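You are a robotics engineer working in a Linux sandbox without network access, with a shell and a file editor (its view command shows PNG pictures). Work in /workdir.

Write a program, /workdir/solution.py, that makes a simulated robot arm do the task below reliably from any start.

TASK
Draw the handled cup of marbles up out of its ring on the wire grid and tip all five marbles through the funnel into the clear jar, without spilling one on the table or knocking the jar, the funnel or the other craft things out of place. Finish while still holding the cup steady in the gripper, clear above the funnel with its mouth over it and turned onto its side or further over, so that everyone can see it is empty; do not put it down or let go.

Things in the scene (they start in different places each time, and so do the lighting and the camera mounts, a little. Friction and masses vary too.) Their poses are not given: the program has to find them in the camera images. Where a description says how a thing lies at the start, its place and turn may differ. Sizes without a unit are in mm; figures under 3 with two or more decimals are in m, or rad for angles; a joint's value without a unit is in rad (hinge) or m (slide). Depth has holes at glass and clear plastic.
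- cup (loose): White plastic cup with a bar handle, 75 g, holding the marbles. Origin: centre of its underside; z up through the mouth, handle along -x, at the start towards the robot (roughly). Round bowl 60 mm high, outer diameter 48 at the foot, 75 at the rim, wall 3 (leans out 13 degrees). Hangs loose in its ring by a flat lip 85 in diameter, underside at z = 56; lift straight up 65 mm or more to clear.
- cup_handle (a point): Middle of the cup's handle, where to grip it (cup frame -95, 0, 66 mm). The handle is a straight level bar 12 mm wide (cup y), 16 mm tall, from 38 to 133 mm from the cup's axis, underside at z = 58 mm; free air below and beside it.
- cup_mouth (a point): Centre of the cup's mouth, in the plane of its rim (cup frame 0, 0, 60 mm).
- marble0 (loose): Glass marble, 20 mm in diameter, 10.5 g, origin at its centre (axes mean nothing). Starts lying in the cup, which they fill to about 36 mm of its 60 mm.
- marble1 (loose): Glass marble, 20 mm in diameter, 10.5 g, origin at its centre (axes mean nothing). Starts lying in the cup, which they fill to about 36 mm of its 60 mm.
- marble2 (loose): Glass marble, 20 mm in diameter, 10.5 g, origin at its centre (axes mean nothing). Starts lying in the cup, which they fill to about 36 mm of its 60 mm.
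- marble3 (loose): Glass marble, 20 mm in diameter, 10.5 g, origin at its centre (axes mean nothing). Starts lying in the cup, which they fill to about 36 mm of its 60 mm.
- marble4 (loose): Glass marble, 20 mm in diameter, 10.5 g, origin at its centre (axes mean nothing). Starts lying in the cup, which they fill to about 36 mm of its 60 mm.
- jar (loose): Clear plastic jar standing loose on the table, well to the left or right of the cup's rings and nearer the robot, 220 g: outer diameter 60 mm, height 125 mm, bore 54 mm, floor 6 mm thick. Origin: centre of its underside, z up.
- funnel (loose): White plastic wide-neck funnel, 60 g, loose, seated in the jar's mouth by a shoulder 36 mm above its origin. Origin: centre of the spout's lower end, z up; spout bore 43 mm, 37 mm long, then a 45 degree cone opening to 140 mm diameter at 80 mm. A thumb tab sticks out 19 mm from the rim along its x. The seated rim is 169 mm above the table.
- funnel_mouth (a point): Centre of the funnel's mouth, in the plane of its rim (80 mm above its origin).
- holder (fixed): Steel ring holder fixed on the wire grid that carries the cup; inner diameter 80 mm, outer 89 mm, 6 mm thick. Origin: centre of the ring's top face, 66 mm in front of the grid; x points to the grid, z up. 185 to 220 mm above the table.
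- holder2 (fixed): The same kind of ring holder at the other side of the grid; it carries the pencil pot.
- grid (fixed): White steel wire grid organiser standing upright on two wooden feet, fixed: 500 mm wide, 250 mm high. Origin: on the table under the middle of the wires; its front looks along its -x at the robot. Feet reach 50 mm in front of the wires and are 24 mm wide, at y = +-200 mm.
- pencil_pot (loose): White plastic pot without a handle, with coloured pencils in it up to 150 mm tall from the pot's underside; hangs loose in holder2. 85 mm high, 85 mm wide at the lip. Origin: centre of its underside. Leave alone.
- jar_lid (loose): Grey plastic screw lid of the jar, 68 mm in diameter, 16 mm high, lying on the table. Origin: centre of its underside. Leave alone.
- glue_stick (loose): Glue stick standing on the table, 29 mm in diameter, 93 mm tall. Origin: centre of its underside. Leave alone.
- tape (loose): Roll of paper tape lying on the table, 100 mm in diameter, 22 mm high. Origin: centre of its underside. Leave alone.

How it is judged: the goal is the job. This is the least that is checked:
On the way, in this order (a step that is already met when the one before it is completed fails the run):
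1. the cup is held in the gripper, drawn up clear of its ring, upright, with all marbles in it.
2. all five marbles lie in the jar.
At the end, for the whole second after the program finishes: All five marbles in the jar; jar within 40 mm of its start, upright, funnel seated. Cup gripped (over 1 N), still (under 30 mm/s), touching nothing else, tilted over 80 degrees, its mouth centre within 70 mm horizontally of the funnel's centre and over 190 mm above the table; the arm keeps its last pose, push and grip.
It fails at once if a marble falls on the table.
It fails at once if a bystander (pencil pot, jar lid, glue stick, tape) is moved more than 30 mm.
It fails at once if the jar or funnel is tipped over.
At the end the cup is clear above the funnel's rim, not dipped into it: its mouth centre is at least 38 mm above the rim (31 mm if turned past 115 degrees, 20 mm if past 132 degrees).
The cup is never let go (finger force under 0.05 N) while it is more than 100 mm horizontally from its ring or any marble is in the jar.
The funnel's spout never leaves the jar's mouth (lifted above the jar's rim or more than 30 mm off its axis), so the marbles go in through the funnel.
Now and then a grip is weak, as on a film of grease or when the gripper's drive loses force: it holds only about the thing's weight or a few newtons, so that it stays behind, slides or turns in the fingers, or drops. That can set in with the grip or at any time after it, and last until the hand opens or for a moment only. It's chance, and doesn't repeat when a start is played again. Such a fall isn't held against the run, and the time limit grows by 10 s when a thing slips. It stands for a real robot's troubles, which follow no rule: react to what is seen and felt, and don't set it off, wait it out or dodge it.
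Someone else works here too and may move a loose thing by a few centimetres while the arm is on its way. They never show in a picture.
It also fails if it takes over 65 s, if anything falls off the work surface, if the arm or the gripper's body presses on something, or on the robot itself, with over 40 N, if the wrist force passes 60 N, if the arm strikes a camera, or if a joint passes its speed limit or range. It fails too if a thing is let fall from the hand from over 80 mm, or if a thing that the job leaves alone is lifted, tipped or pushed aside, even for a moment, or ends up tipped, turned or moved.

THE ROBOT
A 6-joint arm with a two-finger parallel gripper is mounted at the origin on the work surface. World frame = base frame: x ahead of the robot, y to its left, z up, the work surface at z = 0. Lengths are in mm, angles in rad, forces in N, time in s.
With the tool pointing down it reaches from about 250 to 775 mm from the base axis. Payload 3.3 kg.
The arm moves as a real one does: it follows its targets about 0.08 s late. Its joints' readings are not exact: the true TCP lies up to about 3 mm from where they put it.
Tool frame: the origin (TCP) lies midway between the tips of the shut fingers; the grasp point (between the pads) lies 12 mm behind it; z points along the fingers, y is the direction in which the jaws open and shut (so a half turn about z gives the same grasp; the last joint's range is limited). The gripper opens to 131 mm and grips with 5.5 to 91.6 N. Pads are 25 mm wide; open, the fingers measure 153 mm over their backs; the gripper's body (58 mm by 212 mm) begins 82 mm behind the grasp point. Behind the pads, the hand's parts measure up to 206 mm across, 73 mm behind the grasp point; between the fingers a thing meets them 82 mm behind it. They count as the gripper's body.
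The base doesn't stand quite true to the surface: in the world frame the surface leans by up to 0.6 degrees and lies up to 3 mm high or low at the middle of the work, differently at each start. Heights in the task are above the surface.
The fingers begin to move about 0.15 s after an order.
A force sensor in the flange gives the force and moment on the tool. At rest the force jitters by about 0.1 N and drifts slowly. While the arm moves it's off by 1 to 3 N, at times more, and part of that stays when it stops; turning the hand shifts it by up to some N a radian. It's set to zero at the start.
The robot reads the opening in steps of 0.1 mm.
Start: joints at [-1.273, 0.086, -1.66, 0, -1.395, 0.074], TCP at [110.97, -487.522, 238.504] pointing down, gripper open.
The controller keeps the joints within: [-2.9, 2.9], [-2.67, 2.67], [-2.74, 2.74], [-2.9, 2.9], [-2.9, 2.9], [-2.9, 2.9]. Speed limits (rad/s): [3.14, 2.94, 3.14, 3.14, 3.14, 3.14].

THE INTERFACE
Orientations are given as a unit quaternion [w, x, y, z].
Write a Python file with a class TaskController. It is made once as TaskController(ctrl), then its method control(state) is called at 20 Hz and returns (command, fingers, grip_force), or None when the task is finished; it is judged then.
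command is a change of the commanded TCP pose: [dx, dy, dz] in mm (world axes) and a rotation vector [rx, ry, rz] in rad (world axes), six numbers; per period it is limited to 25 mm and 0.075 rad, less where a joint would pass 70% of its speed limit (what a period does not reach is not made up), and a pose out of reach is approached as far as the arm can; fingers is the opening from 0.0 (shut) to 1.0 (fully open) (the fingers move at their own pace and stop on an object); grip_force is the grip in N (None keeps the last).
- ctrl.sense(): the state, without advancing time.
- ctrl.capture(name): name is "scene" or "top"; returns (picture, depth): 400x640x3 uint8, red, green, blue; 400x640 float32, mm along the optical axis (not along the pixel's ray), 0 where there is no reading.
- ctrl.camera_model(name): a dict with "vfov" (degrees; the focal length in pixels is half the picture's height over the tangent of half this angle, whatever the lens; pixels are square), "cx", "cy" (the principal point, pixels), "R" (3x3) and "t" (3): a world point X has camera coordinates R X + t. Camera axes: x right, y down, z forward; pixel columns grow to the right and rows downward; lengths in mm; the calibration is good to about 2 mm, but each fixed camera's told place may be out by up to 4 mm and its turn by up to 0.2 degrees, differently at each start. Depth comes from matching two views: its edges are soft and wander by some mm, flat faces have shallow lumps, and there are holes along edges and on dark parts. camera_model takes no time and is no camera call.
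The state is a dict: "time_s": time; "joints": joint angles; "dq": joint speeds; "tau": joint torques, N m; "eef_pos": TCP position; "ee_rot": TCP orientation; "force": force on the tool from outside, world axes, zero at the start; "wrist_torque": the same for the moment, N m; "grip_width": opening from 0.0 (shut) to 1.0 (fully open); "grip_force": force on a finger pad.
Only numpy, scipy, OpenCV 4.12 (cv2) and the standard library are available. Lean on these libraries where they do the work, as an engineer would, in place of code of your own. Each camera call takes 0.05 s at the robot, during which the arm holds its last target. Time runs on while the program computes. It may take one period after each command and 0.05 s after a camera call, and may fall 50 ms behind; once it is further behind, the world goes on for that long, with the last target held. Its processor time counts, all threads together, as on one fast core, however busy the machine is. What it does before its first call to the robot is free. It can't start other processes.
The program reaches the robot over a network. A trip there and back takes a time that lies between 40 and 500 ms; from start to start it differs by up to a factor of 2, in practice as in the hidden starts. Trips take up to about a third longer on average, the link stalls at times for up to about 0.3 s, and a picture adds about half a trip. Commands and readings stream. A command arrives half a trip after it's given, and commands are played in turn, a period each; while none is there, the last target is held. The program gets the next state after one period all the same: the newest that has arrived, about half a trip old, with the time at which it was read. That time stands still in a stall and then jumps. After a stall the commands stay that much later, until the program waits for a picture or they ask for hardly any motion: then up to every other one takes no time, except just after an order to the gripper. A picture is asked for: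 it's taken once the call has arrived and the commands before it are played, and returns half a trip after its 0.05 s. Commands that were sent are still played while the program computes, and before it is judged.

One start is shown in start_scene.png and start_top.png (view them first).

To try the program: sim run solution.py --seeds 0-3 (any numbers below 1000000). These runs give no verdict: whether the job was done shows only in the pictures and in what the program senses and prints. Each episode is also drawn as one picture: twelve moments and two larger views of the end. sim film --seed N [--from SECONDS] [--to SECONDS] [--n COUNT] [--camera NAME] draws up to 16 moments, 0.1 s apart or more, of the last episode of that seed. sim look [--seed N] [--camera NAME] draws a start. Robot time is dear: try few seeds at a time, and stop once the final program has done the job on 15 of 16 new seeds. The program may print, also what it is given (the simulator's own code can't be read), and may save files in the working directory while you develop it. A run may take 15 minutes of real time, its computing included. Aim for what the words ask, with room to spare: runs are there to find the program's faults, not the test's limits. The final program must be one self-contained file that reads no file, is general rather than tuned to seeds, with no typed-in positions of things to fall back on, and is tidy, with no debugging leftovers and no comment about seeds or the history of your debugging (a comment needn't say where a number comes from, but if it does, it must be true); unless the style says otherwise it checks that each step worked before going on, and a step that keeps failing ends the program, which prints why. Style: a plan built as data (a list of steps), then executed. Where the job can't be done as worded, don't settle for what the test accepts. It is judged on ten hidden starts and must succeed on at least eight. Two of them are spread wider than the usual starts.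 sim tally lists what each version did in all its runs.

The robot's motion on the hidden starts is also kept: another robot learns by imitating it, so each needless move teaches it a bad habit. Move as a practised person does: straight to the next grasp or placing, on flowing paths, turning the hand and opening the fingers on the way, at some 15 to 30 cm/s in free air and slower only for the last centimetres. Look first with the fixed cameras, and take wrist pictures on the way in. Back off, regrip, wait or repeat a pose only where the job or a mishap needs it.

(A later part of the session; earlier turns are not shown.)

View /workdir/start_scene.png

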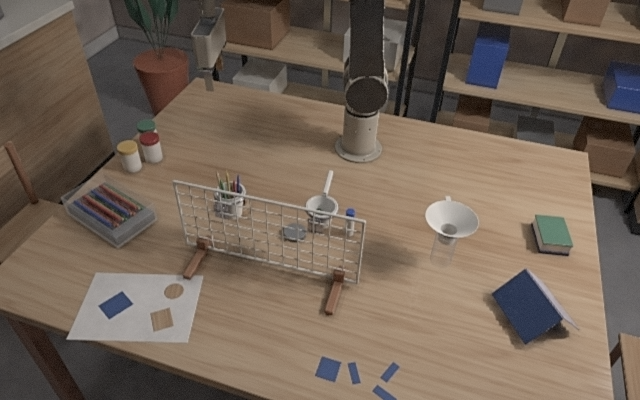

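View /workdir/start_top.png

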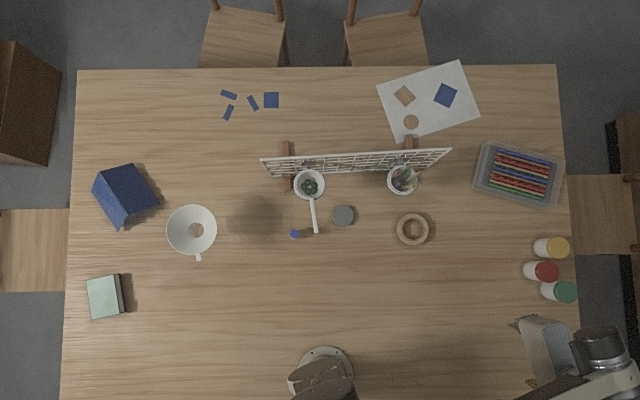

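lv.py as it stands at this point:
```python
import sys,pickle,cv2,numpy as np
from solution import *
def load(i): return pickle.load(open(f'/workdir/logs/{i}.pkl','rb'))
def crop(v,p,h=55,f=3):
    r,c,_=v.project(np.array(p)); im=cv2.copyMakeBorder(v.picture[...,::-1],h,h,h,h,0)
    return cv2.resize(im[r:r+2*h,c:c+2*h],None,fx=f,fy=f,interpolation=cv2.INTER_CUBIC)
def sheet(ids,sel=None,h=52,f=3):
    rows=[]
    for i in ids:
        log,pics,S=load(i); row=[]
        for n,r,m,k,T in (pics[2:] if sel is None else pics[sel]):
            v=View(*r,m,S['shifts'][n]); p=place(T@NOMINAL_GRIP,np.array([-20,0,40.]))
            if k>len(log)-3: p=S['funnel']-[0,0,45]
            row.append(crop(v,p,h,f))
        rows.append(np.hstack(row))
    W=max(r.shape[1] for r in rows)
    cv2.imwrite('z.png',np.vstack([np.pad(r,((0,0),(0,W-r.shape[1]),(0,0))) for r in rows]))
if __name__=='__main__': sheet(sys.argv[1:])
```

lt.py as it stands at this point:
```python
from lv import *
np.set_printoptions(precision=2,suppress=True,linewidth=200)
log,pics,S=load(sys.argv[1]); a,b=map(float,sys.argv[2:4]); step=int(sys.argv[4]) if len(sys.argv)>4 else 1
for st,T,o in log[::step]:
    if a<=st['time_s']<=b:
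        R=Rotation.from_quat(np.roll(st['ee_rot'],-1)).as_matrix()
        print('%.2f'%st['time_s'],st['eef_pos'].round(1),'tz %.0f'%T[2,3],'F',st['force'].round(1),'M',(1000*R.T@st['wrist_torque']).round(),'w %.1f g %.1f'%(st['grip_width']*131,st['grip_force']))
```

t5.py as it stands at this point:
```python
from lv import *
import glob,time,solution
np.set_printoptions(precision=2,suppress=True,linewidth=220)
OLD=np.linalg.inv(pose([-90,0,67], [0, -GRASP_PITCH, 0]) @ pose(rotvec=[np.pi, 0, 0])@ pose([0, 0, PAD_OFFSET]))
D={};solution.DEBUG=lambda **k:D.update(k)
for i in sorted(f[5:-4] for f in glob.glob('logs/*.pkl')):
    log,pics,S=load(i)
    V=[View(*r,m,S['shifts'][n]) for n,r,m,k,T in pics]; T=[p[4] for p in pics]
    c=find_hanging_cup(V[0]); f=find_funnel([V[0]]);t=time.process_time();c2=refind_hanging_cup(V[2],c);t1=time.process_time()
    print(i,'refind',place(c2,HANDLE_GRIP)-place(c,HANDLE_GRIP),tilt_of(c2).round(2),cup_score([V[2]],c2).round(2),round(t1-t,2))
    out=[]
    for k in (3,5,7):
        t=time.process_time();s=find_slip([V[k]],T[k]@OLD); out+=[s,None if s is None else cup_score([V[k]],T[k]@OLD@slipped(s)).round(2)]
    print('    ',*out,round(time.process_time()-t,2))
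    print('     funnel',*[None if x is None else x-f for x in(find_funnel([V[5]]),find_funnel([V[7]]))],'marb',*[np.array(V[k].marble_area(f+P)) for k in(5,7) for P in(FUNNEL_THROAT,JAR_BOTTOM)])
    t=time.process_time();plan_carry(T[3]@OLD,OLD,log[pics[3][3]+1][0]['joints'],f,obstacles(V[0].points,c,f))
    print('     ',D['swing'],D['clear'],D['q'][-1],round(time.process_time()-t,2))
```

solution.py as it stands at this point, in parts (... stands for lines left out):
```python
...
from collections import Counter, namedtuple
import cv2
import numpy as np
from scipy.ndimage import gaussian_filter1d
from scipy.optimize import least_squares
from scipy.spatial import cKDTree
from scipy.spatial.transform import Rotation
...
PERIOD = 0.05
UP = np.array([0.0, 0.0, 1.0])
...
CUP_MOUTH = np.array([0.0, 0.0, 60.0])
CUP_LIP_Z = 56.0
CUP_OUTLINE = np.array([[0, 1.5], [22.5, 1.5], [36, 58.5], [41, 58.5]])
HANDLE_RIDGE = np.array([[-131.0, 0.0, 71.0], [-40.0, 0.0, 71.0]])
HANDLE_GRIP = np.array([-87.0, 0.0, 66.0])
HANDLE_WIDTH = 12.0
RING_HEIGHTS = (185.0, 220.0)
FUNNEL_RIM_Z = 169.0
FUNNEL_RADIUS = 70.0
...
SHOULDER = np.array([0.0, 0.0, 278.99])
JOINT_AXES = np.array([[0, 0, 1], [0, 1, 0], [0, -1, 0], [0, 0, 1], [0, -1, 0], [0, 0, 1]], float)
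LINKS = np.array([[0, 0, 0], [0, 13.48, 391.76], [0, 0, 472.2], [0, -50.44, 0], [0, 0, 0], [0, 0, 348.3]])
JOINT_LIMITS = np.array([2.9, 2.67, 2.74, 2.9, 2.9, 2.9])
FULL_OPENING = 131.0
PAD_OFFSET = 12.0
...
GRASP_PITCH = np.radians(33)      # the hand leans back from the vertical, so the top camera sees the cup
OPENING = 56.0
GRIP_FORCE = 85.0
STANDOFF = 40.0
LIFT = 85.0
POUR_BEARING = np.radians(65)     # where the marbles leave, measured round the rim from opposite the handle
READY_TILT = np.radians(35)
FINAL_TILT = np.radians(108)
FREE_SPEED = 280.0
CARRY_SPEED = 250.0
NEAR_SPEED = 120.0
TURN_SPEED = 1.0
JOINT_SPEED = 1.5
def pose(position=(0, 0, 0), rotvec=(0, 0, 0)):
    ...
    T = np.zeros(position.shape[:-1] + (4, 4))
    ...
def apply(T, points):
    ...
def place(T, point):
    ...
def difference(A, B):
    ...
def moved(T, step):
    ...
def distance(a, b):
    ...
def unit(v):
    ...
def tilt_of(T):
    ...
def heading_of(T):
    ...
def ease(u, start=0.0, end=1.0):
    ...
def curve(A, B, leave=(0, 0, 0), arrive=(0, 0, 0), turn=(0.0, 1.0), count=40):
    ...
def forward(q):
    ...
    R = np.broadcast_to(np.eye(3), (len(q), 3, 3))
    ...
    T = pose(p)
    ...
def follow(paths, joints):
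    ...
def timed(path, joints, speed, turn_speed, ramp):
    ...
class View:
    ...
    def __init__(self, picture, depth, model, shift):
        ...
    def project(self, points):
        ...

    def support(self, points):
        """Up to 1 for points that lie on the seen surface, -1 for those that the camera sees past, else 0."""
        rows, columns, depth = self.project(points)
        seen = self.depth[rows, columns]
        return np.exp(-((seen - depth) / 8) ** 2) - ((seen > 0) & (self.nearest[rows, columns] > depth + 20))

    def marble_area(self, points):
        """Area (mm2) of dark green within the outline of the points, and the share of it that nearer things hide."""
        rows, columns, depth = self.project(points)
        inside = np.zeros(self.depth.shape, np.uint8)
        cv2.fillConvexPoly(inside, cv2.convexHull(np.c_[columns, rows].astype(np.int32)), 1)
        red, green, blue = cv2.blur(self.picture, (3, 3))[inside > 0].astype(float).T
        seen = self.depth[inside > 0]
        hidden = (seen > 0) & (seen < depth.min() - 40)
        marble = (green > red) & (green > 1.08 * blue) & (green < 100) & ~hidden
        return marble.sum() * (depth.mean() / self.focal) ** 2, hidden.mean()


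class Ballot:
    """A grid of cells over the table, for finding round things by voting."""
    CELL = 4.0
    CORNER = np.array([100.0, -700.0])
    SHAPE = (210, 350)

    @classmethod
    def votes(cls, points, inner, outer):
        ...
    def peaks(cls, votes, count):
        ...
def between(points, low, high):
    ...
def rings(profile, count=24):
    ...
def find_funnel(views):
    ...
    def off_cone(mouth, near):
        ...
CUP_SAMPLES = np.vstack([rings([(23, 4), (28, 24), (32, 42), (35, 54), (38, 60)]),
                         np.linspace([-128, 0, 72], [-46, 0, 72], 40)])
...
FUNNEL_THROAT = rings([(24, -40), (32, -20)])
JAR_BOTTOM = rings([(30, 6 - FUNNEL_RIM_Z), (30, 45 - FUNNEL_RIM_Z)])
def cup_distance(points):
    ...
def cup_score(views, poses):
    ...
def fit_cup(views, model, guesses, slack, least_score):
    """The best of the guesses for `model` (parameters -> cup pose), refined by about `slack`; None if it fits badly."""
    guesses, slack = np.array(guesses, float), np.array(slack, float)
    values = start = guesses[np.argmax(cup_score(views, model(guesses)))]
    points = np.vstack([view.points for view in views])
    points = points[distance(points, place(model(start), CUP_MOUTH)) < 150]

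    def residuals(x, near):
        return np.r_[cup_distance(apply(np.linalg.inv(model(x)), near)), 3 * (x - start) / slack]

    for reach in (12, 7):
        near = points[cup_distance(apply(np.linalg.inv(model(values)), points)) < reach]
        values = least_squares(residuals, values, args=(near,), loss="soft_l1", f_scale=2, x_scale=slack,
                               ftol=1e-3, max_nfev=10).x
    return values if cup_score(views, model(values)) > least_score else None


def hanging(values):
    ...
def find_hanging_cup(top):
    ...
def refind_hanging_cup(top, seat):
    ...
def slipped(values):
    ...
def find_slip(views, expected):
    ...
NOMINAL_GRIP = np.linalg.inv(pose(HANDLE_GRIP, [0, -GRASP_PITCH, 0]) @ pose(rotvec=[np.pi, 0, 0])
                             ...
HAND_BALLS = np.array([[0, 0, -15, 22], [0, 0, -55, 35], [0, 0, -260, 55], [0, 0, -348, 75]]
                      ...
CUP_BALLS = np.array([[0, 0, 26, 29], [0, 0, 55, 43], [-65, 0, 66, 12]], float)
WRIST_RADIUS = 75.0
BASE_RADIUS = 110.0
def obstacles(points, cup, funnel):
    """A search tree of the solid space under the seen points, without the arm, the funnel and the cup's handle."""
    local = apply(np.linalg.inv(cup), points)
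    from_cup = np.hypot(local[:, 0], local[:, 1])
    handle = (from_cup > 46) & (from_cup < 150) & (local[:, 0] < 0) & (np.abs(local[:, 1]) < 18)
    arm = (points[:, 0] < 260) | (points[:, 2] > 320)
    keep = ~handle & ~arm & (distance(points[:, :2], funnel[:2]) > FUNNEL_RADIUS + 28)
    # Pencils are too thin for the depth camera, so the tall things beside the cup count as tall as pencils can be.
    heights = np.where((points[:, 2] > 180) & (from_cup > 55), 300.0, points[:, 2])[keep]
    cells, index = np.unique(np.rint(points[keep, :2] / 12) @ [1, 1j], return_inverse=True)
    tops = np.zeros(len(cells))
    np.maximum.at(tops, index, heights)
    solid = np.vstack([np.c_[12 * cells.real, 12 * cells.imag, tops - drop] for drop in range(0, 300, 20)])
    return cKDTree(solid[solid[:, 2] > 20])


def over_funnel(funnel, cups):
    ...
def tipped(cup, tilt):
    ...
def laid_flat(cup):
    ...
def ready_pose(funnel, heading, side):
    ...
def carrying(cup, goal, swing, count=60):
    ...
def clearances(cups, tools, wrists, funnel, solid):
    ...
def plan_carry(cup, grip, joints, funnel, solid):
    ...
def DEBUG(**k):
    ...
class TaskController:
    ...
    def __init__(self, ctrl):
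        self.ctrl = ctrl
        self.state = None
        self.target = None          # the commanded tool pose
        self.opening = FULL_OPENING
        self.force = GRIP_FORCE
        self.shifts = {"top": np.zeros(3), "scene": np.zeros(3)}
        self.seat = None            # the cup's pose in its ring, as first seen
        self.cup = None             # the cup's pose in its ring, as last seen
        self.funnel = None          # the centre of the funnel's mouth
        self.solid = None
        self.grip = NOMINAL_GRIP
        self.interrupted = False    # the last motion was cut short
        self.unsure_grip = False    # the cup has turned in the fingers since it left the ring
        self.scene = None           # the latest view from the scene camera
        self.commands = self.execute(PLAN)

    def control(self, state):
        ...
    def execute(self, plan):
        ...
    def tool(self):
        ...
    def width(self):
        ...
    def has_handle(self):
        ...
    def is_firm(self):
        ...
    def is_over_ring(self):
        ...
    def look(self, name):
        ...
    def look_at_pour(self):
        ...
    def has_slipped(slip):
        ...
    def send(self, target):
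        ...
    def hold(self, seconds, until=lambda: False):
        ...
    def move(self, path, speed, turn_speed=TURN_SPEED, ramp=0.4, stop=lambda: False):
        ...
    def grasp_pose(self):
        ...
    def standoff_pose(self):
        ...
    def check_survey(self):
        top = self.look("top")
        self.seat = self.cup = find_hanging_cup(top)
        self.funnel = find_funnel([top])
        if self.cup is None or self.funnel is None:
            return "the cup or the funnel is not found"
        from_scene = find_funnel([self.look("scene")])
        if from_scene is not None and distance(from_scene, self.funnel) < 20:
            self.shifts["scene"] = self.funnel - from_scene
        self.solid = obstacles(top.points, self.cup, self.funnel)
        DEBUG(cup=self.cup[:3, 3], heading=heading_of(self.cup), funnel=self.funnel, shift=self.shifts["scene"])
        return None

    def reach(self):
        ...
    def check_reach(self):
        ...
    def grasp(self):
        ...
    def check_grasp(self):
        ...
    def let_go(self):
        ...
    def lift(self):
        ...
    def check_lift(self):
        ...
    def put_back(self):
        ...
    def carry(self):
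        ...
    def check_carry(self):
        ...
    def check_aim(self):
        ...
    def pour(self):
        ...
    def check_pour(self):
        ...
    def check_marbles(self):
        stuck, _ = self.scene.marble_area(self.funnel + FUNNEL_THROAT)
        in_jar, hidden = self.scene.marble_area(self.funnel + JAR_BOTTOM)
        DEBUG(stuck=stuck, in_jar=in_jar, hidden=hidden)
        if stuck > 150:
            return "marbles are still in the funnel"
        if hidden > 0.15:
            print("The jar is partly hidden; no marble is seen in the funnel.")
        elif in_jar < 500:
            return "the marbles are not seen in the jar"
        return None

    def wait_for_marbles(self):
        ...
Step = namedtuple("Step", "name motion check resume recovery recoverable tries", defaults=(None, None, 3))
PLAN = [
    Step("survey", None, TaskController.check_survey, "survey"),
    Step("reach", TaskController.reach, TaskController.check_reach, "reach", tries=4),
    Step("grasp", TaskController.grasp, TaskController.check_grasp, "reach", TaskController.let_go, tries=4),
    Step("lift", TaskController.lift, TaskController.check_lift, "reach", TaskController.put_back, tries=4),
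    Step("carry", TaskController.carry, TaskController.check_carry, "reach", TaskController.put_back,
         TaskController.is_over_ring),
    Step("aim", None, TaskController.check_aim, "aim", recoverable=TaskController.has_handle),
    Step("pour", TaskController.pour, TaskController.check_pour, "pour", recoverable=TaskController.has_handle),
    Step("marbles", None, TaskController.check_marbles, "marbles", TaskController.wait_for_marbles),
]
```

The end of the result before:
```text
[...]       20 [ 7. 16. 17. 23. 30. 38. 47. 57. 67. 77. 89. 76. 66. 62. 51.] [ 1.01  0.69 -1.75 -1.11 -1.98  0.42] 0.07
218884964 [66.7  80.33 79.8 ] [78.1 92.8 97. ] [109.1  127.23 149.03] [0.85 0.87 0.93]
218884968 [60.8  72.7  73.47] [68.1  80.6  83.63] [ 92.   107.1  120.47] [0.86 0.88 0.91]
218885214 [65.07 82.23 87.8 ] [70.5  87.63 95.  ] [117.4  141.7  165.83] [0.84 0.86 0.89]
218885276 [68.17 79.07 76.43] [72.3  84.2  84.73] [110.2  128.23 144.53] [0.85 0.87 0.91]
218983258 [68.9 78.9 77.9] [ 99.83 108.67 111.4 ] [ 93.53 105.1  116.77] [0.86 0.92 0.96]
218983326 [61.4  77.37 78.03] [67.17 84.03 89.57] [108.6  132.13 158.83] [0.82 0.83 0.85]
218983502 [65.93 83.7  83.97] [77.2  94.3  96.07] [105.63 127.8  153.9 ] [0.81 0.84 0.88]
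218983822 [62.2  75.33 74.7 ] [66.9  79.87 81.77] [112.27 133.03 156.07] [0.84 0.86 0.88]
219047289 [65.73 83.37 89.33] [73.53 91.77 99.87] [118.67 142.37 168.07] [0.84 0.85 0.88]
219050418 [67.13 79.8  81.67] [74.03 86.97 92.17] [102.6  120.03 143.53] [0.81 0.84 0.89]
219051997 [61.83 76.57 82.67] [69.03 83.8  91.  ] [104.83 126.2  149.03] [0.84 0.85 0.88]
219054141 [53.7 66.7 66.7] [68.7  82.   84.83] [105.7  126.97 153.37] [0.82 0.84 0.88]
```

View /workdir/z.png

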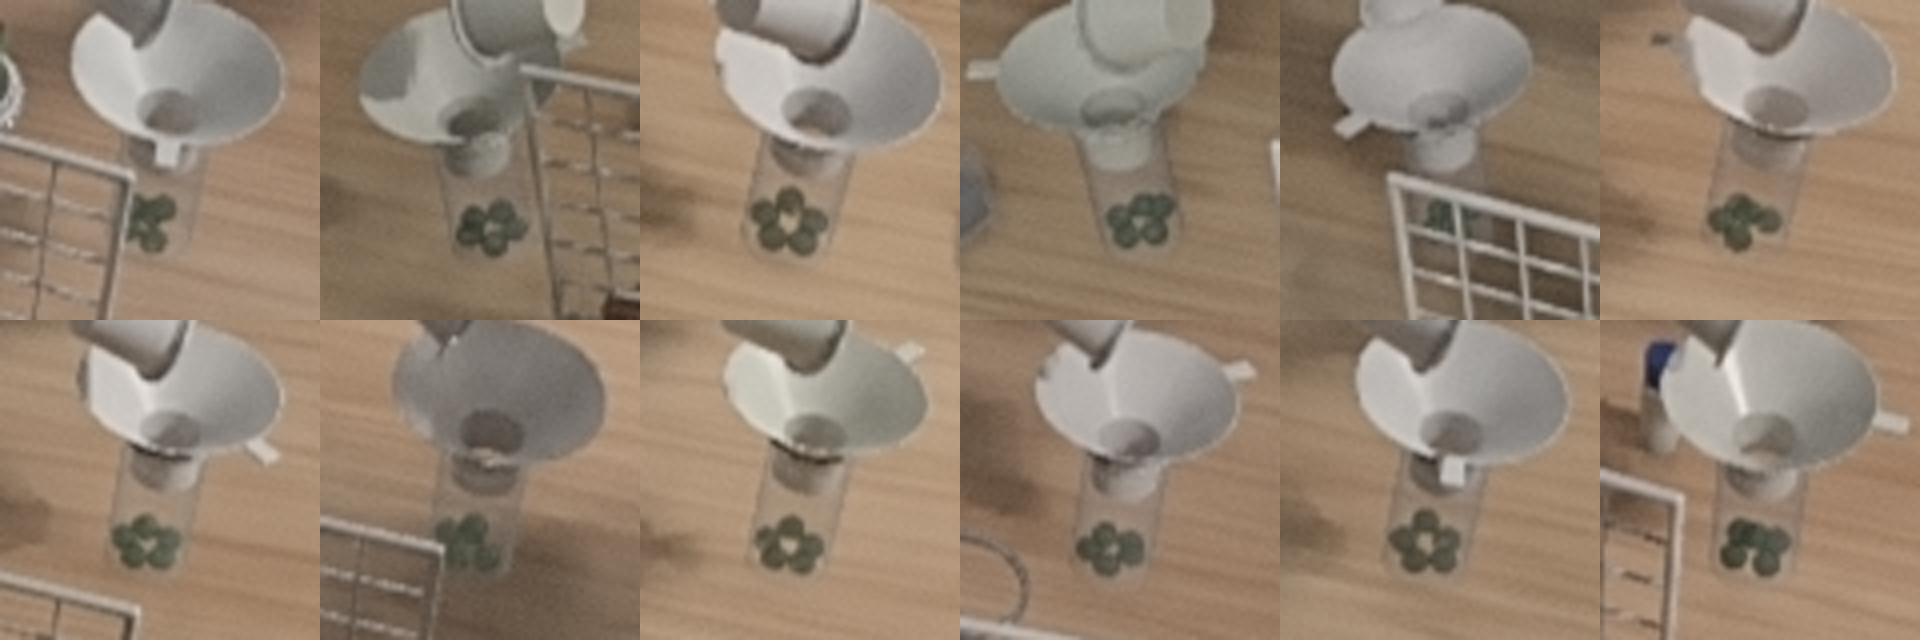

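```bash
cd /workdir; python3 - <<'E'
s=open('solution.py').read()
a=s.index('    def marble_area');b=s.index('class Ballot')
s=s[:a]+'''    def marble_area(self, before, points, greening):
        """Area (mm2) within the outline of the points that is darker and greener than in the view `before`,
        and the share of that outline which nearer things hide."""
        rows, columns, depth = self.project(points)
        inside = np.zeros(self.depth.shape, np.uint8)
        cv2.fillConvexPoly(inside, cv2.convexHull(np.c_[columns, rows].astype(np.int32)), 1)
        now, then = (cv2.blur(view.picture, (3, 3))[inside > 0] + 1.0 for view in (self, before))
        marble = (now[:, 0] < 0.8 * then[:, 0]) & (now[:, 1] / now[:, 0] > then[:, 1] / then[:, 0] + greening)
        hidden = self.nearest[inside > 0] < depth.min() - 130
        return marble.sum() * (depth.mean() / self.focal) ** 2, hidden.mean()


'''+s[b:]
s=s.replace("return values if cup_score(views, model(values)) > least_score else None","return values if max(cup_score([view], model(values)) for view in views) > least_score else None")
s=s.replace('''    heights = np.where((points[:, 2] > 180) & (from_cup > 55), 300.0, points[:, 2])[keep]
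''','''    heights = np.where(points[:, 2] > 180, 300.0, points[:, 2])
    heights = np.where(from_cup < 55, cup[2, 3] + 0.6 * CUP_LIP_Z, heights)[keep]
''')
s=s.replace("tall things beside the cup count as tall as pencils can be.","tall things beside the cup count as tall as pencils can be.\n    # A low stump stands in for the cup's ring.")
s=s.replace("self.scene.marble_area(self.funnel + FUNNEL_THROAT)","self.scene.marble_area(self.unpoured, self.funnel + FUNNEL_THROAT, 0.12)")
s=s.replace("self.scene.marble_area(self.funnel + JAR_BOTTOM)","self.scene.marble_area(self.unpoured, self.funnel + JAR_BOTTOM, 0.04)")
s=s.replace('''        from_scene = find_funnel([self.look("scene")])''','''        self.unpoured = self.look("scene")
        from_scene = find_funnel([self.unpoured])''')
s=s.replace('''        self.scene = None           # the latest view from the scene camera
''','''        self.unpoured = None        # the first view from the scene camera
        self.scene = None           # and the latest
''')
open('solution.py','w').write(s)
t=open('t5.py').read().replace("marble_area(f+P)) for k in(5,7) for P in(FUNNEL_THROAT,JAR_BOTTOM)","marble_area(V[1],f+P,g)) for k in(5,7) for P,g in((FUNNEL_THROAT,.12),(JAR_BOTTOM,.04))")
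open('t5.py','w').write(t)
E
OMP_NUM_THREADS=1 python3 t5.py | awk 'NR%4==3||NR%4==0'
```

```text
     funnel [ 1.48 -0.01  0.31] [-0.55 -2.43  0.5 ] marb [0. 0.] [0.   0.23] [0. 0.] [993.71   0.24]
      70 [18. 46. 56. 48. 42. 35. 28. 30. 35. 49. 65. 65. 65. 62. 51.] [ 1.11  0.87 -1.41 -0.94 -2.23  0.38] 0.08
     funnel [1.51 1.   0.39] [ 2.14 -2.35  0.24] marb [0. 0.] [0. 0.] [0. 0.] [995.84   0.  ]
      20 [14. 19. 24. 33. 37. 37. 36. 34. 34. 38. 46. 46. 45. 45. 45.] [-1.06  0.79 -1.37  1.29 -2.03 -0.11] 0.07
     funnel [ 1.54 -0.08  0.54] [ 1.29 -0.72  1.07] marb [0. 0.] [0. 0.] [0. 0.] [1269.55    0.  ]
      130 [ 13.  51.  74.  62.  54.  47.  50.  65.  87. 128. 120. 101.  74.  62.  51.] [ 1.21  0.58 -1.92 -1.45 -1.71  0.41] 0.08
     funnel [ 0.91 -0.39 -0.1 ] [ 2.23 -0.36 -0.34] marb [0. 0.] [0. 0.] [0. 0.] [1542.53    0.  ]
      20 [  7.  25.  44.  53.  58.  64.  74. 139. 130. 123. 120. 101.  74.  62.  51.] [-1.17  0.85 -1.27  1.33 -2.02 -0.06] 0.07
     funnel [ 0.46 -0.11 -1.18] [ 0.8  -2.61  0.05] marb [0. 0.] [0.  0.5] [0. 0.] [361.57   0.49]
      130 [ 19.  51.  41.  39.  30.  24.  38.  67. 105. 125. 120. 101.  74.  62.  51.] [-1.2   0.66 -1.61  1.18 -2.05 -0.26] 0.1
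     funnel [-0.54  0.06  1.32] [-2.02  0.24  0.18] marb [0. 0.] [0. 0.] [0. 0.] [1229.63    0.  ]
      20 [  9.  47.  69.  42.  38.  41.  45.  62.  90. 122. 120. 101.  74.  62.  51.] [ 1.53  0.62 -1.85 -1.04 -2.    0.48] 0.07
     funnel [ 0.38 -1.43  0.24] [-2.12 -0.21  0.69] marb [0. 0.] [0. 0.] [0. 0.] [1458.85    0.  ]
      20 [ 10.  39.  56.  49.  38.  35.  42.  58.  80. 105. 120. 101.  74.  62.  51.] [ 1.51  0.58 -1.92 -0.99 -2.01  0.52] 0.07
     funnel [ 0.91 -0.98  1.05] [ 1.62  0.78 -0.05] marb [0. 0.] [0.  0.1] [0. 0.] [1835.74    0.09]
      20 [ 16.  36.  49.  51.  56.  65.  74.  85. 120. 120. 120. 101.  74.  62.  51.] [ 1.18  0.66 -1.78 -1.09 -1.99  0.44] 0.14
     funnel [-0.32 -0.38  1.22] [-0.26 -1.34 -0.43] marb [0. 0.] [0. 0.] [0. 0.] [1200.55    0.  ]
      20 [ 11.  44.  57.  77. 119. 110. 106. 107. 113. 120. 120. 101.  74.  62.  51.] [ 1.63  0.6  -1.89 -1.01 -2.    0.5 ] 0.11
     funnel [1.38 1.5  0.46] [ 1.61  0.22 -0.24] marb [0. 0.] [0. 0.] [0. 0.] [1272.24    0.  ]
      20 [ 18.  48.  48.  56.  71.  88. 115. 108. 102.  97.  93. 101.  74.  62.  51.] [ 1.41  0.54 -2.   -0.91 -2.02  0.58] 0.11
     funnel [ 1.37  0.48 -0.99] [-0.77  1.62  0.13] marb [0. 0.] [0. 0.] [0. 0.] [1258.65    0.  ]
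      70 [ 18.  49.  32.  27.  42.  59.  76. 104. 124. 123. 120. 101.  74.  62.  51.] [ 1.3   0.64 -1.8  -1.08 -2.    0.44] 0.12
     funnel [0.72 2.35 0.3 ] [0.13 0.26 0.23] marb [0. 0.] [0. 0.] [0. 0.] [1302.1    0. ]
      20 [  7.  24.  40.  55.  58.  63.  69.  76.  84. 119. 120.  89.  74.  62.  51.] [ 1.01  0.69 -1.75 -1.11 -1.98  0.42] 0.12
```

```bash
cd /workdir; cat > weak.py <<'E'

_B2=TaskController
class TaskController(_B2):
    _n=None; _done=False
    def control(s,st):
        on=s._n is not None and not s._done and START<=s._n<START+DUR
        if on: s._last=len(s._log)
        if SPOOF and len(s._log)-getattr(s,'_last',-99)<14 and st['grip_force']>1: st=dict(st,grip_force=85.)
        o=super().control(st)
        if o is None: return o
        if o[1]==0 and s._n is None: s._n=0
        if s._n is not None:
            if o[1]>0: s._done=True
            on=not s._done and START<=s._n<START+DUR
            s._n+=1
            if on: o=(o[0],o[1],FORCE)
        return o
    def look(s,n):
        v=super().look(n)
        if SPOOF and s.state['grip_force']>1: s.state=dict(s.state,grip_force=85.)
        return v
E
mk(){ (cat solution.py tail.py; echo "START,DUR,FORCE,SPOOF=$2"; cat weak.py) > dev_$1.py; }
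declare -f mk > mk.sh
mk A "0,9999,5.5,True"; mk B "26,9999,5.5,False"; mk C "58,5,5.5,False"; mk D "58,9999,10,False"
i=12; for m in A B C D; do sim run dev_$m.py --seeds $i | grep -v printed; i=$((i+1)); done | tee out.txt
```

```text
seed 12: ran (20.28 s, 0.87 s of it while the program computed)
  peaks (forces smoothed over 0.04 s; joint_speed as a share of its limit): {'wrist_N': 5.8, 'joint_speed': 0.29}
    LOG 219549776
    step=survey t=0.0
    cup=[628.4   -0.43 151.55] heading=-0.07 funnel=[378.04 291.41 166.22] shift=[-1.63  3.06  2.07]
    step=reach t=0.98
    change=1.65 tilt=0.0 score=0.59
    step=grasp t=4.24
    step=lift t=5.44
    slip=[-0.33  2.84  3.23  0.4 ] score=0.53
    6.9 s, lift: the cup has turned in the fingers.
    step=reach t=8.76
    change=2.69 tilt=0.0 score=0.52
    step=grasp t=9.72
    step=lift t=10.98
    slip=[-0.96  3.55  3.49  0.  ] score=0.5
    step=carry t=12.36
    swing=20 cost=6.94 clear=[ 13.  44.  57.  52.  54.  66.  83.  87.  96. 107. 118. 100.  73.  59.  48.]
    step=aim t=14.39
    funnel=[-0.32  1.27  0.19] slip=[-1.35  1.08  1.   -0.03] views=1
    step=pour t=14.78
    funnel=[-0.17  1.77  0.33] slip=[-3.27 -1.56  0.12 -0.07] views=1
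    tilt=108.0 mouth=[  4.26 -19.54  61.  ]
    step=marbles t=18.74
    stuck=0.0 in_jar=1485.38 hidden=0.0
    Done: the cup is held empty over the funnel.
seed 12 drawn, picture: /workdir/pics/film_26_12.png
1 run
seed 13: ran (21.15 s, 0.75 s of it while the program computed)
  peaks (forces smoothed over 0.04 s; joint_speed as a share of its limit): {'wrist_N': 6.54, 'joint_speed': 0.31}
    LOG 219662177
    step=survey t=0.0
    cup=[ 629.68 -159.67  152.58] heading=-0.01 funnel=[533.34 378.42 173.26] shift=[ 3.03 -0.29  1.37]
    step=reach t=0.98
    change=1.0 tilt=0.0 score=0.62
    step=grasp t=4.06
    step=lift t=5.4
    6.3 s, lift: the grip gave way.
    step=reach t=8.28
    change=2.97 tilt=0.0 score=0.55
    step=grasp t=9.37
    step=lift t=10.63
    slip=[-0.38  3.83  2.7   0.03] score=0.46
    step=carry t=12.26
    swing=130 cost=9.56 clear=[ 12.  54.  51.  33.  36.  44.  67. 107. 142. 129. 118. 100.  73.  59.  48.]
    step=aim t=14.83
    funnel=[ 0.27 -0.05 -0.21] slip=[-5.66 -2.36 -4.63 -0.04] views=1
    step=pour t=15.41
    funnel=[ 0.35  0.55 -0.17] slip=[-3.13 -1.46 -4.02 -0.04] views=1
    tilt=108.0 mouth=[ 10.03 -17.31  61.  ]
    step=marbles t=19.52
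    stuck=0.0 in_jar=1534.06 hidden=0.0
    Done: the cup is held empty over the funnel.
seed 13 drawn, picture: /workdir/pics/film_27_13.png
1 run
seed 14: ran (15.39 s, 0.71 s of it while the program computed)
  peaks (forces smoothed over 0.04 s; joint_speed as a share of its limit): {'wrist_N': 4.34, 'joint_speed': 0.38}
    LOG 219764078
    step=survey t=0.0
    cup=[654.55 113.34 154.94] heading=-0.12 funnel=[ 403.24 -351.24  170.34] shift=[-2.43 -0.85  1.09]
    step=reach t=0.72
    change=1.7 tilt=0.0 score=0.56
    step=grasp t=4.28
    step=lift t=5.53
    slip=[0.26 5.38 4.65 0.03] score=0.5
    step=carry t=6.94
    swing=20 cost=9.38 clear=[ 11.  49.  53.  41.  39.  61.  90. 103. 125. 123. 118. 100.  73.  59.  48.]
    step=aim t=9.4
    funnel=[0.24 0.05 0.67] slip=[ 1.29 -0.86 -3.48  0.39] views=2
    step=pour t=10.07
    funnel=[-0.98  1.69  1.32] slip=[-1.54  1.91 -2.99 -0.03] views=1
    tilt=95.0 mouth=[ 2.5  19.84 56.46]
    step=marbles t=13.86
    stuck=0.0 in_jar=1228.74 hidden=0.0
    Done: the cup is held empty over the funnel.
seed 14 drawn, picture: /workdir/pics/film_28_14.png
1 run
seed 15: ran (15.38 s, 0.61 s of it while the program computed)
  peaks (forces smoothed over 0.04 s; joint_speed as a share of its limit): {'wrist_N': 4.44, 'joint_speed': 0.31}
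    LOG 219850812
    step=survey t=0.0
    cup=[662.24  45.76 153.56] heading=-0.15 funnel=[381.2  188.91 171.3 ] shift=[-2.68  0.25  3.18]
    step=reach t=0.92
    change=0.43 tilt=0.0 score=0.55
    step=grasp t=4.42
    step=lift t=5.79
    slip=[2.63 4.85 4.79 0.02] score=0.52
    step=carry t=7.55
    swing=20 cost=6.32 clear=[ 15.  48.  56.  69.  89. 107.  96.  89.  84.  81.  79. 100.  73.  59.  48.]
    step=aim t=9.18
    funnel=[0.39 0.08 0.21] slip=[-0.65 -3.63  2.1  -0.  ] views=1
    step=pour t=10.02
    funnel=[-2.39  1.6   0.22] slip=[-0.46 -1.09 -0.09 -0.03] views=1
    tilt=95.0 mouth=[  4.83 -19.41  56.46]
    step=marbles t=13.69
    stuck=0.0 in_jar=1329.65 hidden=0.0
    Done: the cup is held empty over the funnel.
seed 15 drawn, picture: /workdir/pics/film_29_15.png
1 run
```

View /workdir/pics/film_26_12.png

View /workdir/pics/film_28_14.png

```bash
cd /workdir; python3 -c "
from lv import *
ids=[l.split()[1] for l in open('out.txt') if 'LOG' in l]; sheet(ids,h=48,f=3)"; python3 lt.py 219549776 5.3 9 2
```

View /workdir/z.png

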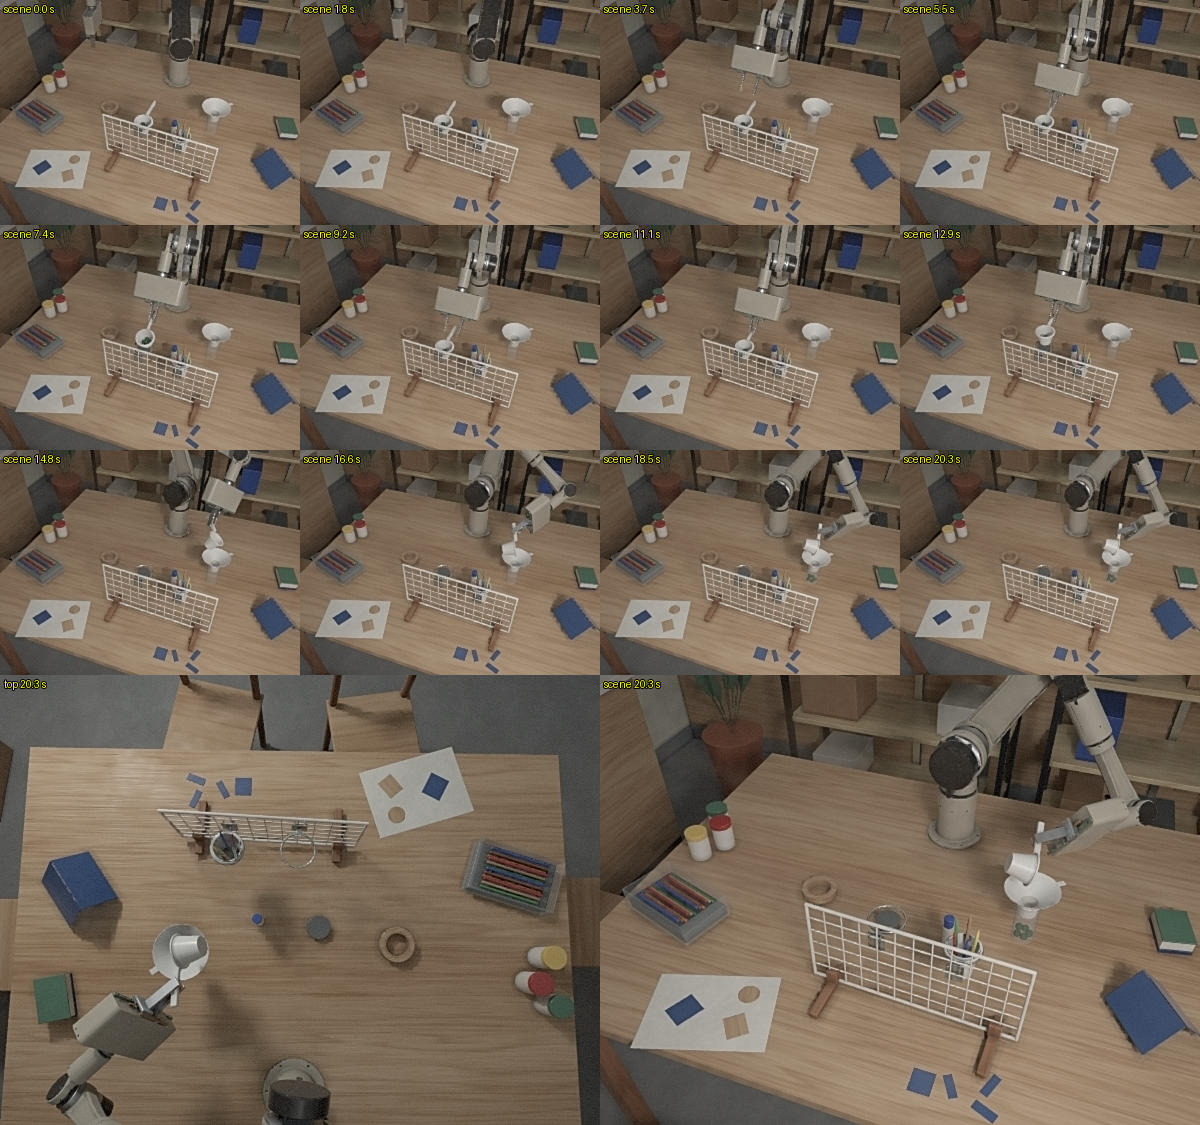

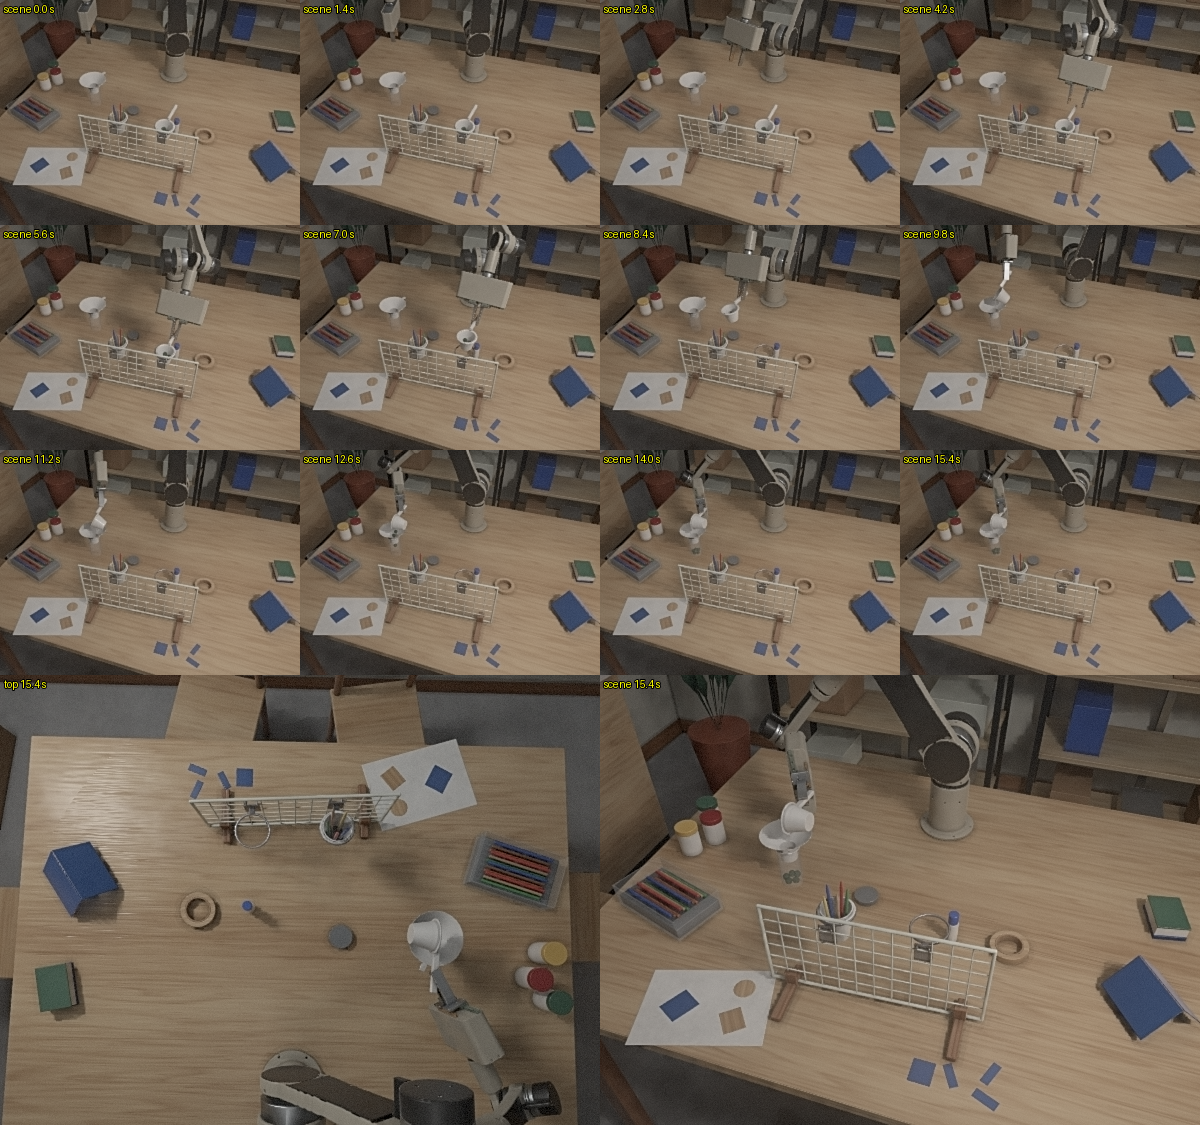

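```text
5.38 [548.2   4.7 207. ] tz 207 F [ 0.3 -1.4  0.4] M [-231. -777.   45.] w 17.4 g 0.6
5.48 [548.1   4.6 207.4] tz 208 F [ 0.6 -1.5 -0.5] M [-175. -843.  101.] w 12.0 g 85.0
5.59 [548.1   4.5 207.6] tz 212 F [ 1.  -1.5 -0.8] M [-172. -881.   99.] w 12.0 g 85.0
5.68 [548.    4.5 207.7] tz 220 F [ 0.9 -1.5 -1.3] M [-204. -902.   86.] w 12.0 g 85.0
5.78 [548.1   4.5 208. ] tz 232 F [ 0.8 -1.5 -1. ] M [-234. -932.   96.] w 12.0 g 85.0
5.89 [547.1   4.  209.6] tz 244 F [ 1.2 -0.5 -2.3] M [   50. -1021.    11.] w 12.0 g 85.0
5.99 [546.4   3.7 217.2] tz 256 F [ 0.4 -1.2 -2.7] M [    5. -1022.    49.] w 12.0 g 85.0
6.09 [547.7   4.  230.9] tz 268 F [ 1.5 -1.8 -0.5] M [ -28. -844.   58.] w 12.0 g 85.0
6.19 [548.6   4.  244.9] tz 280 F [ 0.8 -0.7 -1.2] M [-107. -837.   39.] w 12.0 g 85.0
6.28 [548.4   4.1 256.1] tz 288 F [-0.  -0.5 -1.2] M [ -48. -910.   41.] w 12.0 g 85.0
6.38 [548.4   4.1 267. ] tz 292 F [ 2.4 -1.  -2.3] M [  -1. -728.   45.] w 12.0 g 85.0
6.47 [548.4   4.1 277.7] tz 292 F [ 1.3 -0.6 -1.1] M [ -22. -932.   40.] w 12.0 g 85.0
6.91 [548.1   4.  293. ] tz 292 F [ 0.9 -0.5 -1.1] M [   1. -990.   30.] w 12.0 g 85.0
6.98 [548.1   4.  293. ] tz 288 F [ 0.8 -0.7 -1.2] M [  12. -990.   40.] w 12.0 g 85.0
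7.03 [548.1   4.  293. ] tz 282 F [ 0.8 -0.6 -1. ] M [  14. -984.   33.] w 12.0 g 85.0
7.20 [548.1   4.  293. ] tz 274 F [ 0.9 -0.6 -1.1] M [   0. -988.   43.] w 12.0 g 85.0
7.31 [548.3   4.1 292.8] tz 265 F [-0.5 -1.2 -0.8] M [  -54. -1026.    49.] w 12.0 g 85.0
7.40 [552.4   5.1 290.9] tz 257 F [ 1.  -0.8  1. ] M [  10. -814.   34.] w 12.0 g 85.0
7.51 [557.2   5.3 282.9] tz 249 F [ 2.9 -1.4  1.8] M [ -97. -439.   47.] w 12.0 g 85.0
7.61 [557.5   4.6 271. ] tz 240 F [ 1.3 -1.8 -0. ] M [-109. -953.   45.] w 12.0 g 85.0
7.71 [556.8   4.3 260.6] tz 232 F [ 1.  -0.7 -0.7] M [  26. -987.   23.] w 12.0 g 85.0
7.81 [556.1   3.6 252.6] tz 224 F [ 0.9  0.1 -1. ] M [  21. -969.   46.] w 12.0 g 85.0
7.87 [555.2   3.2 248.1] tz 216 F [-2.8 -1.9  1.3] M [ -504. -1331.   144.] w 12.0 g 85.0
8.00 [552.7   2.2 237.7] tz 210 F [-4.3 -2.3  2. ] M [ -426. -1337.   141.] w 12.3 g 85.0
8.10 [550.8   1.8 229.6] tz 208 F [-3.9 -2.2  1.5] M [ -383. -1192.   134.] w 12.3 g 85.0
8.19 [549.4   2.1 222.1] tz 207 F [-2.7 -1.6  0.8] M [ -382. -1173.   136.] w 12.3 g 85.0
8.31 [548.1   3.1 212.9] tz 207 F [-1.9 -2.7  0.9] M [ -452. -1002.   150.] w 12.3 g 85.0
8.40 [548.    3.8 208.5] tz 207 F [ 0.7 -2.9  1.5] M [-490. -275.  166.] w 11.6 g 85.0
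8.51 [548.8   4.2 208.1] tz 207 F [ 1.2 -3.   2.4] M [-643.  -92.  201.] w 11.6 g 85.0
8.61 [548.7   4.5 208.1] tz 207 F [ 0.7 -0.7 -0.1] M [  12. -758.   30.] w 19.5 g 0.0
8.71 [548.7   4.8 208.1] tz 207 F [ 0.6 -0.7 -0.2] M [  19. -771.   34.] w 40.6 g 0.0
8.81 [548.7   4.9 208.1] tz 208 F [ 0.6 -0.4  0.3] M [   8. -764.   26.] w 54.0 g 0.0
8.88 [548.7   4.9 208.1] tz 213 F [ 0.7 -0.8  0.4] M [  18. -752.   30.] w 55.6 g 0.0
8.99 [548.7   4.9 208.1] tz 222 F [ 0.6 -0.6  0.2] M [  23. -754.   34.] w 56.0 g 0.0
```

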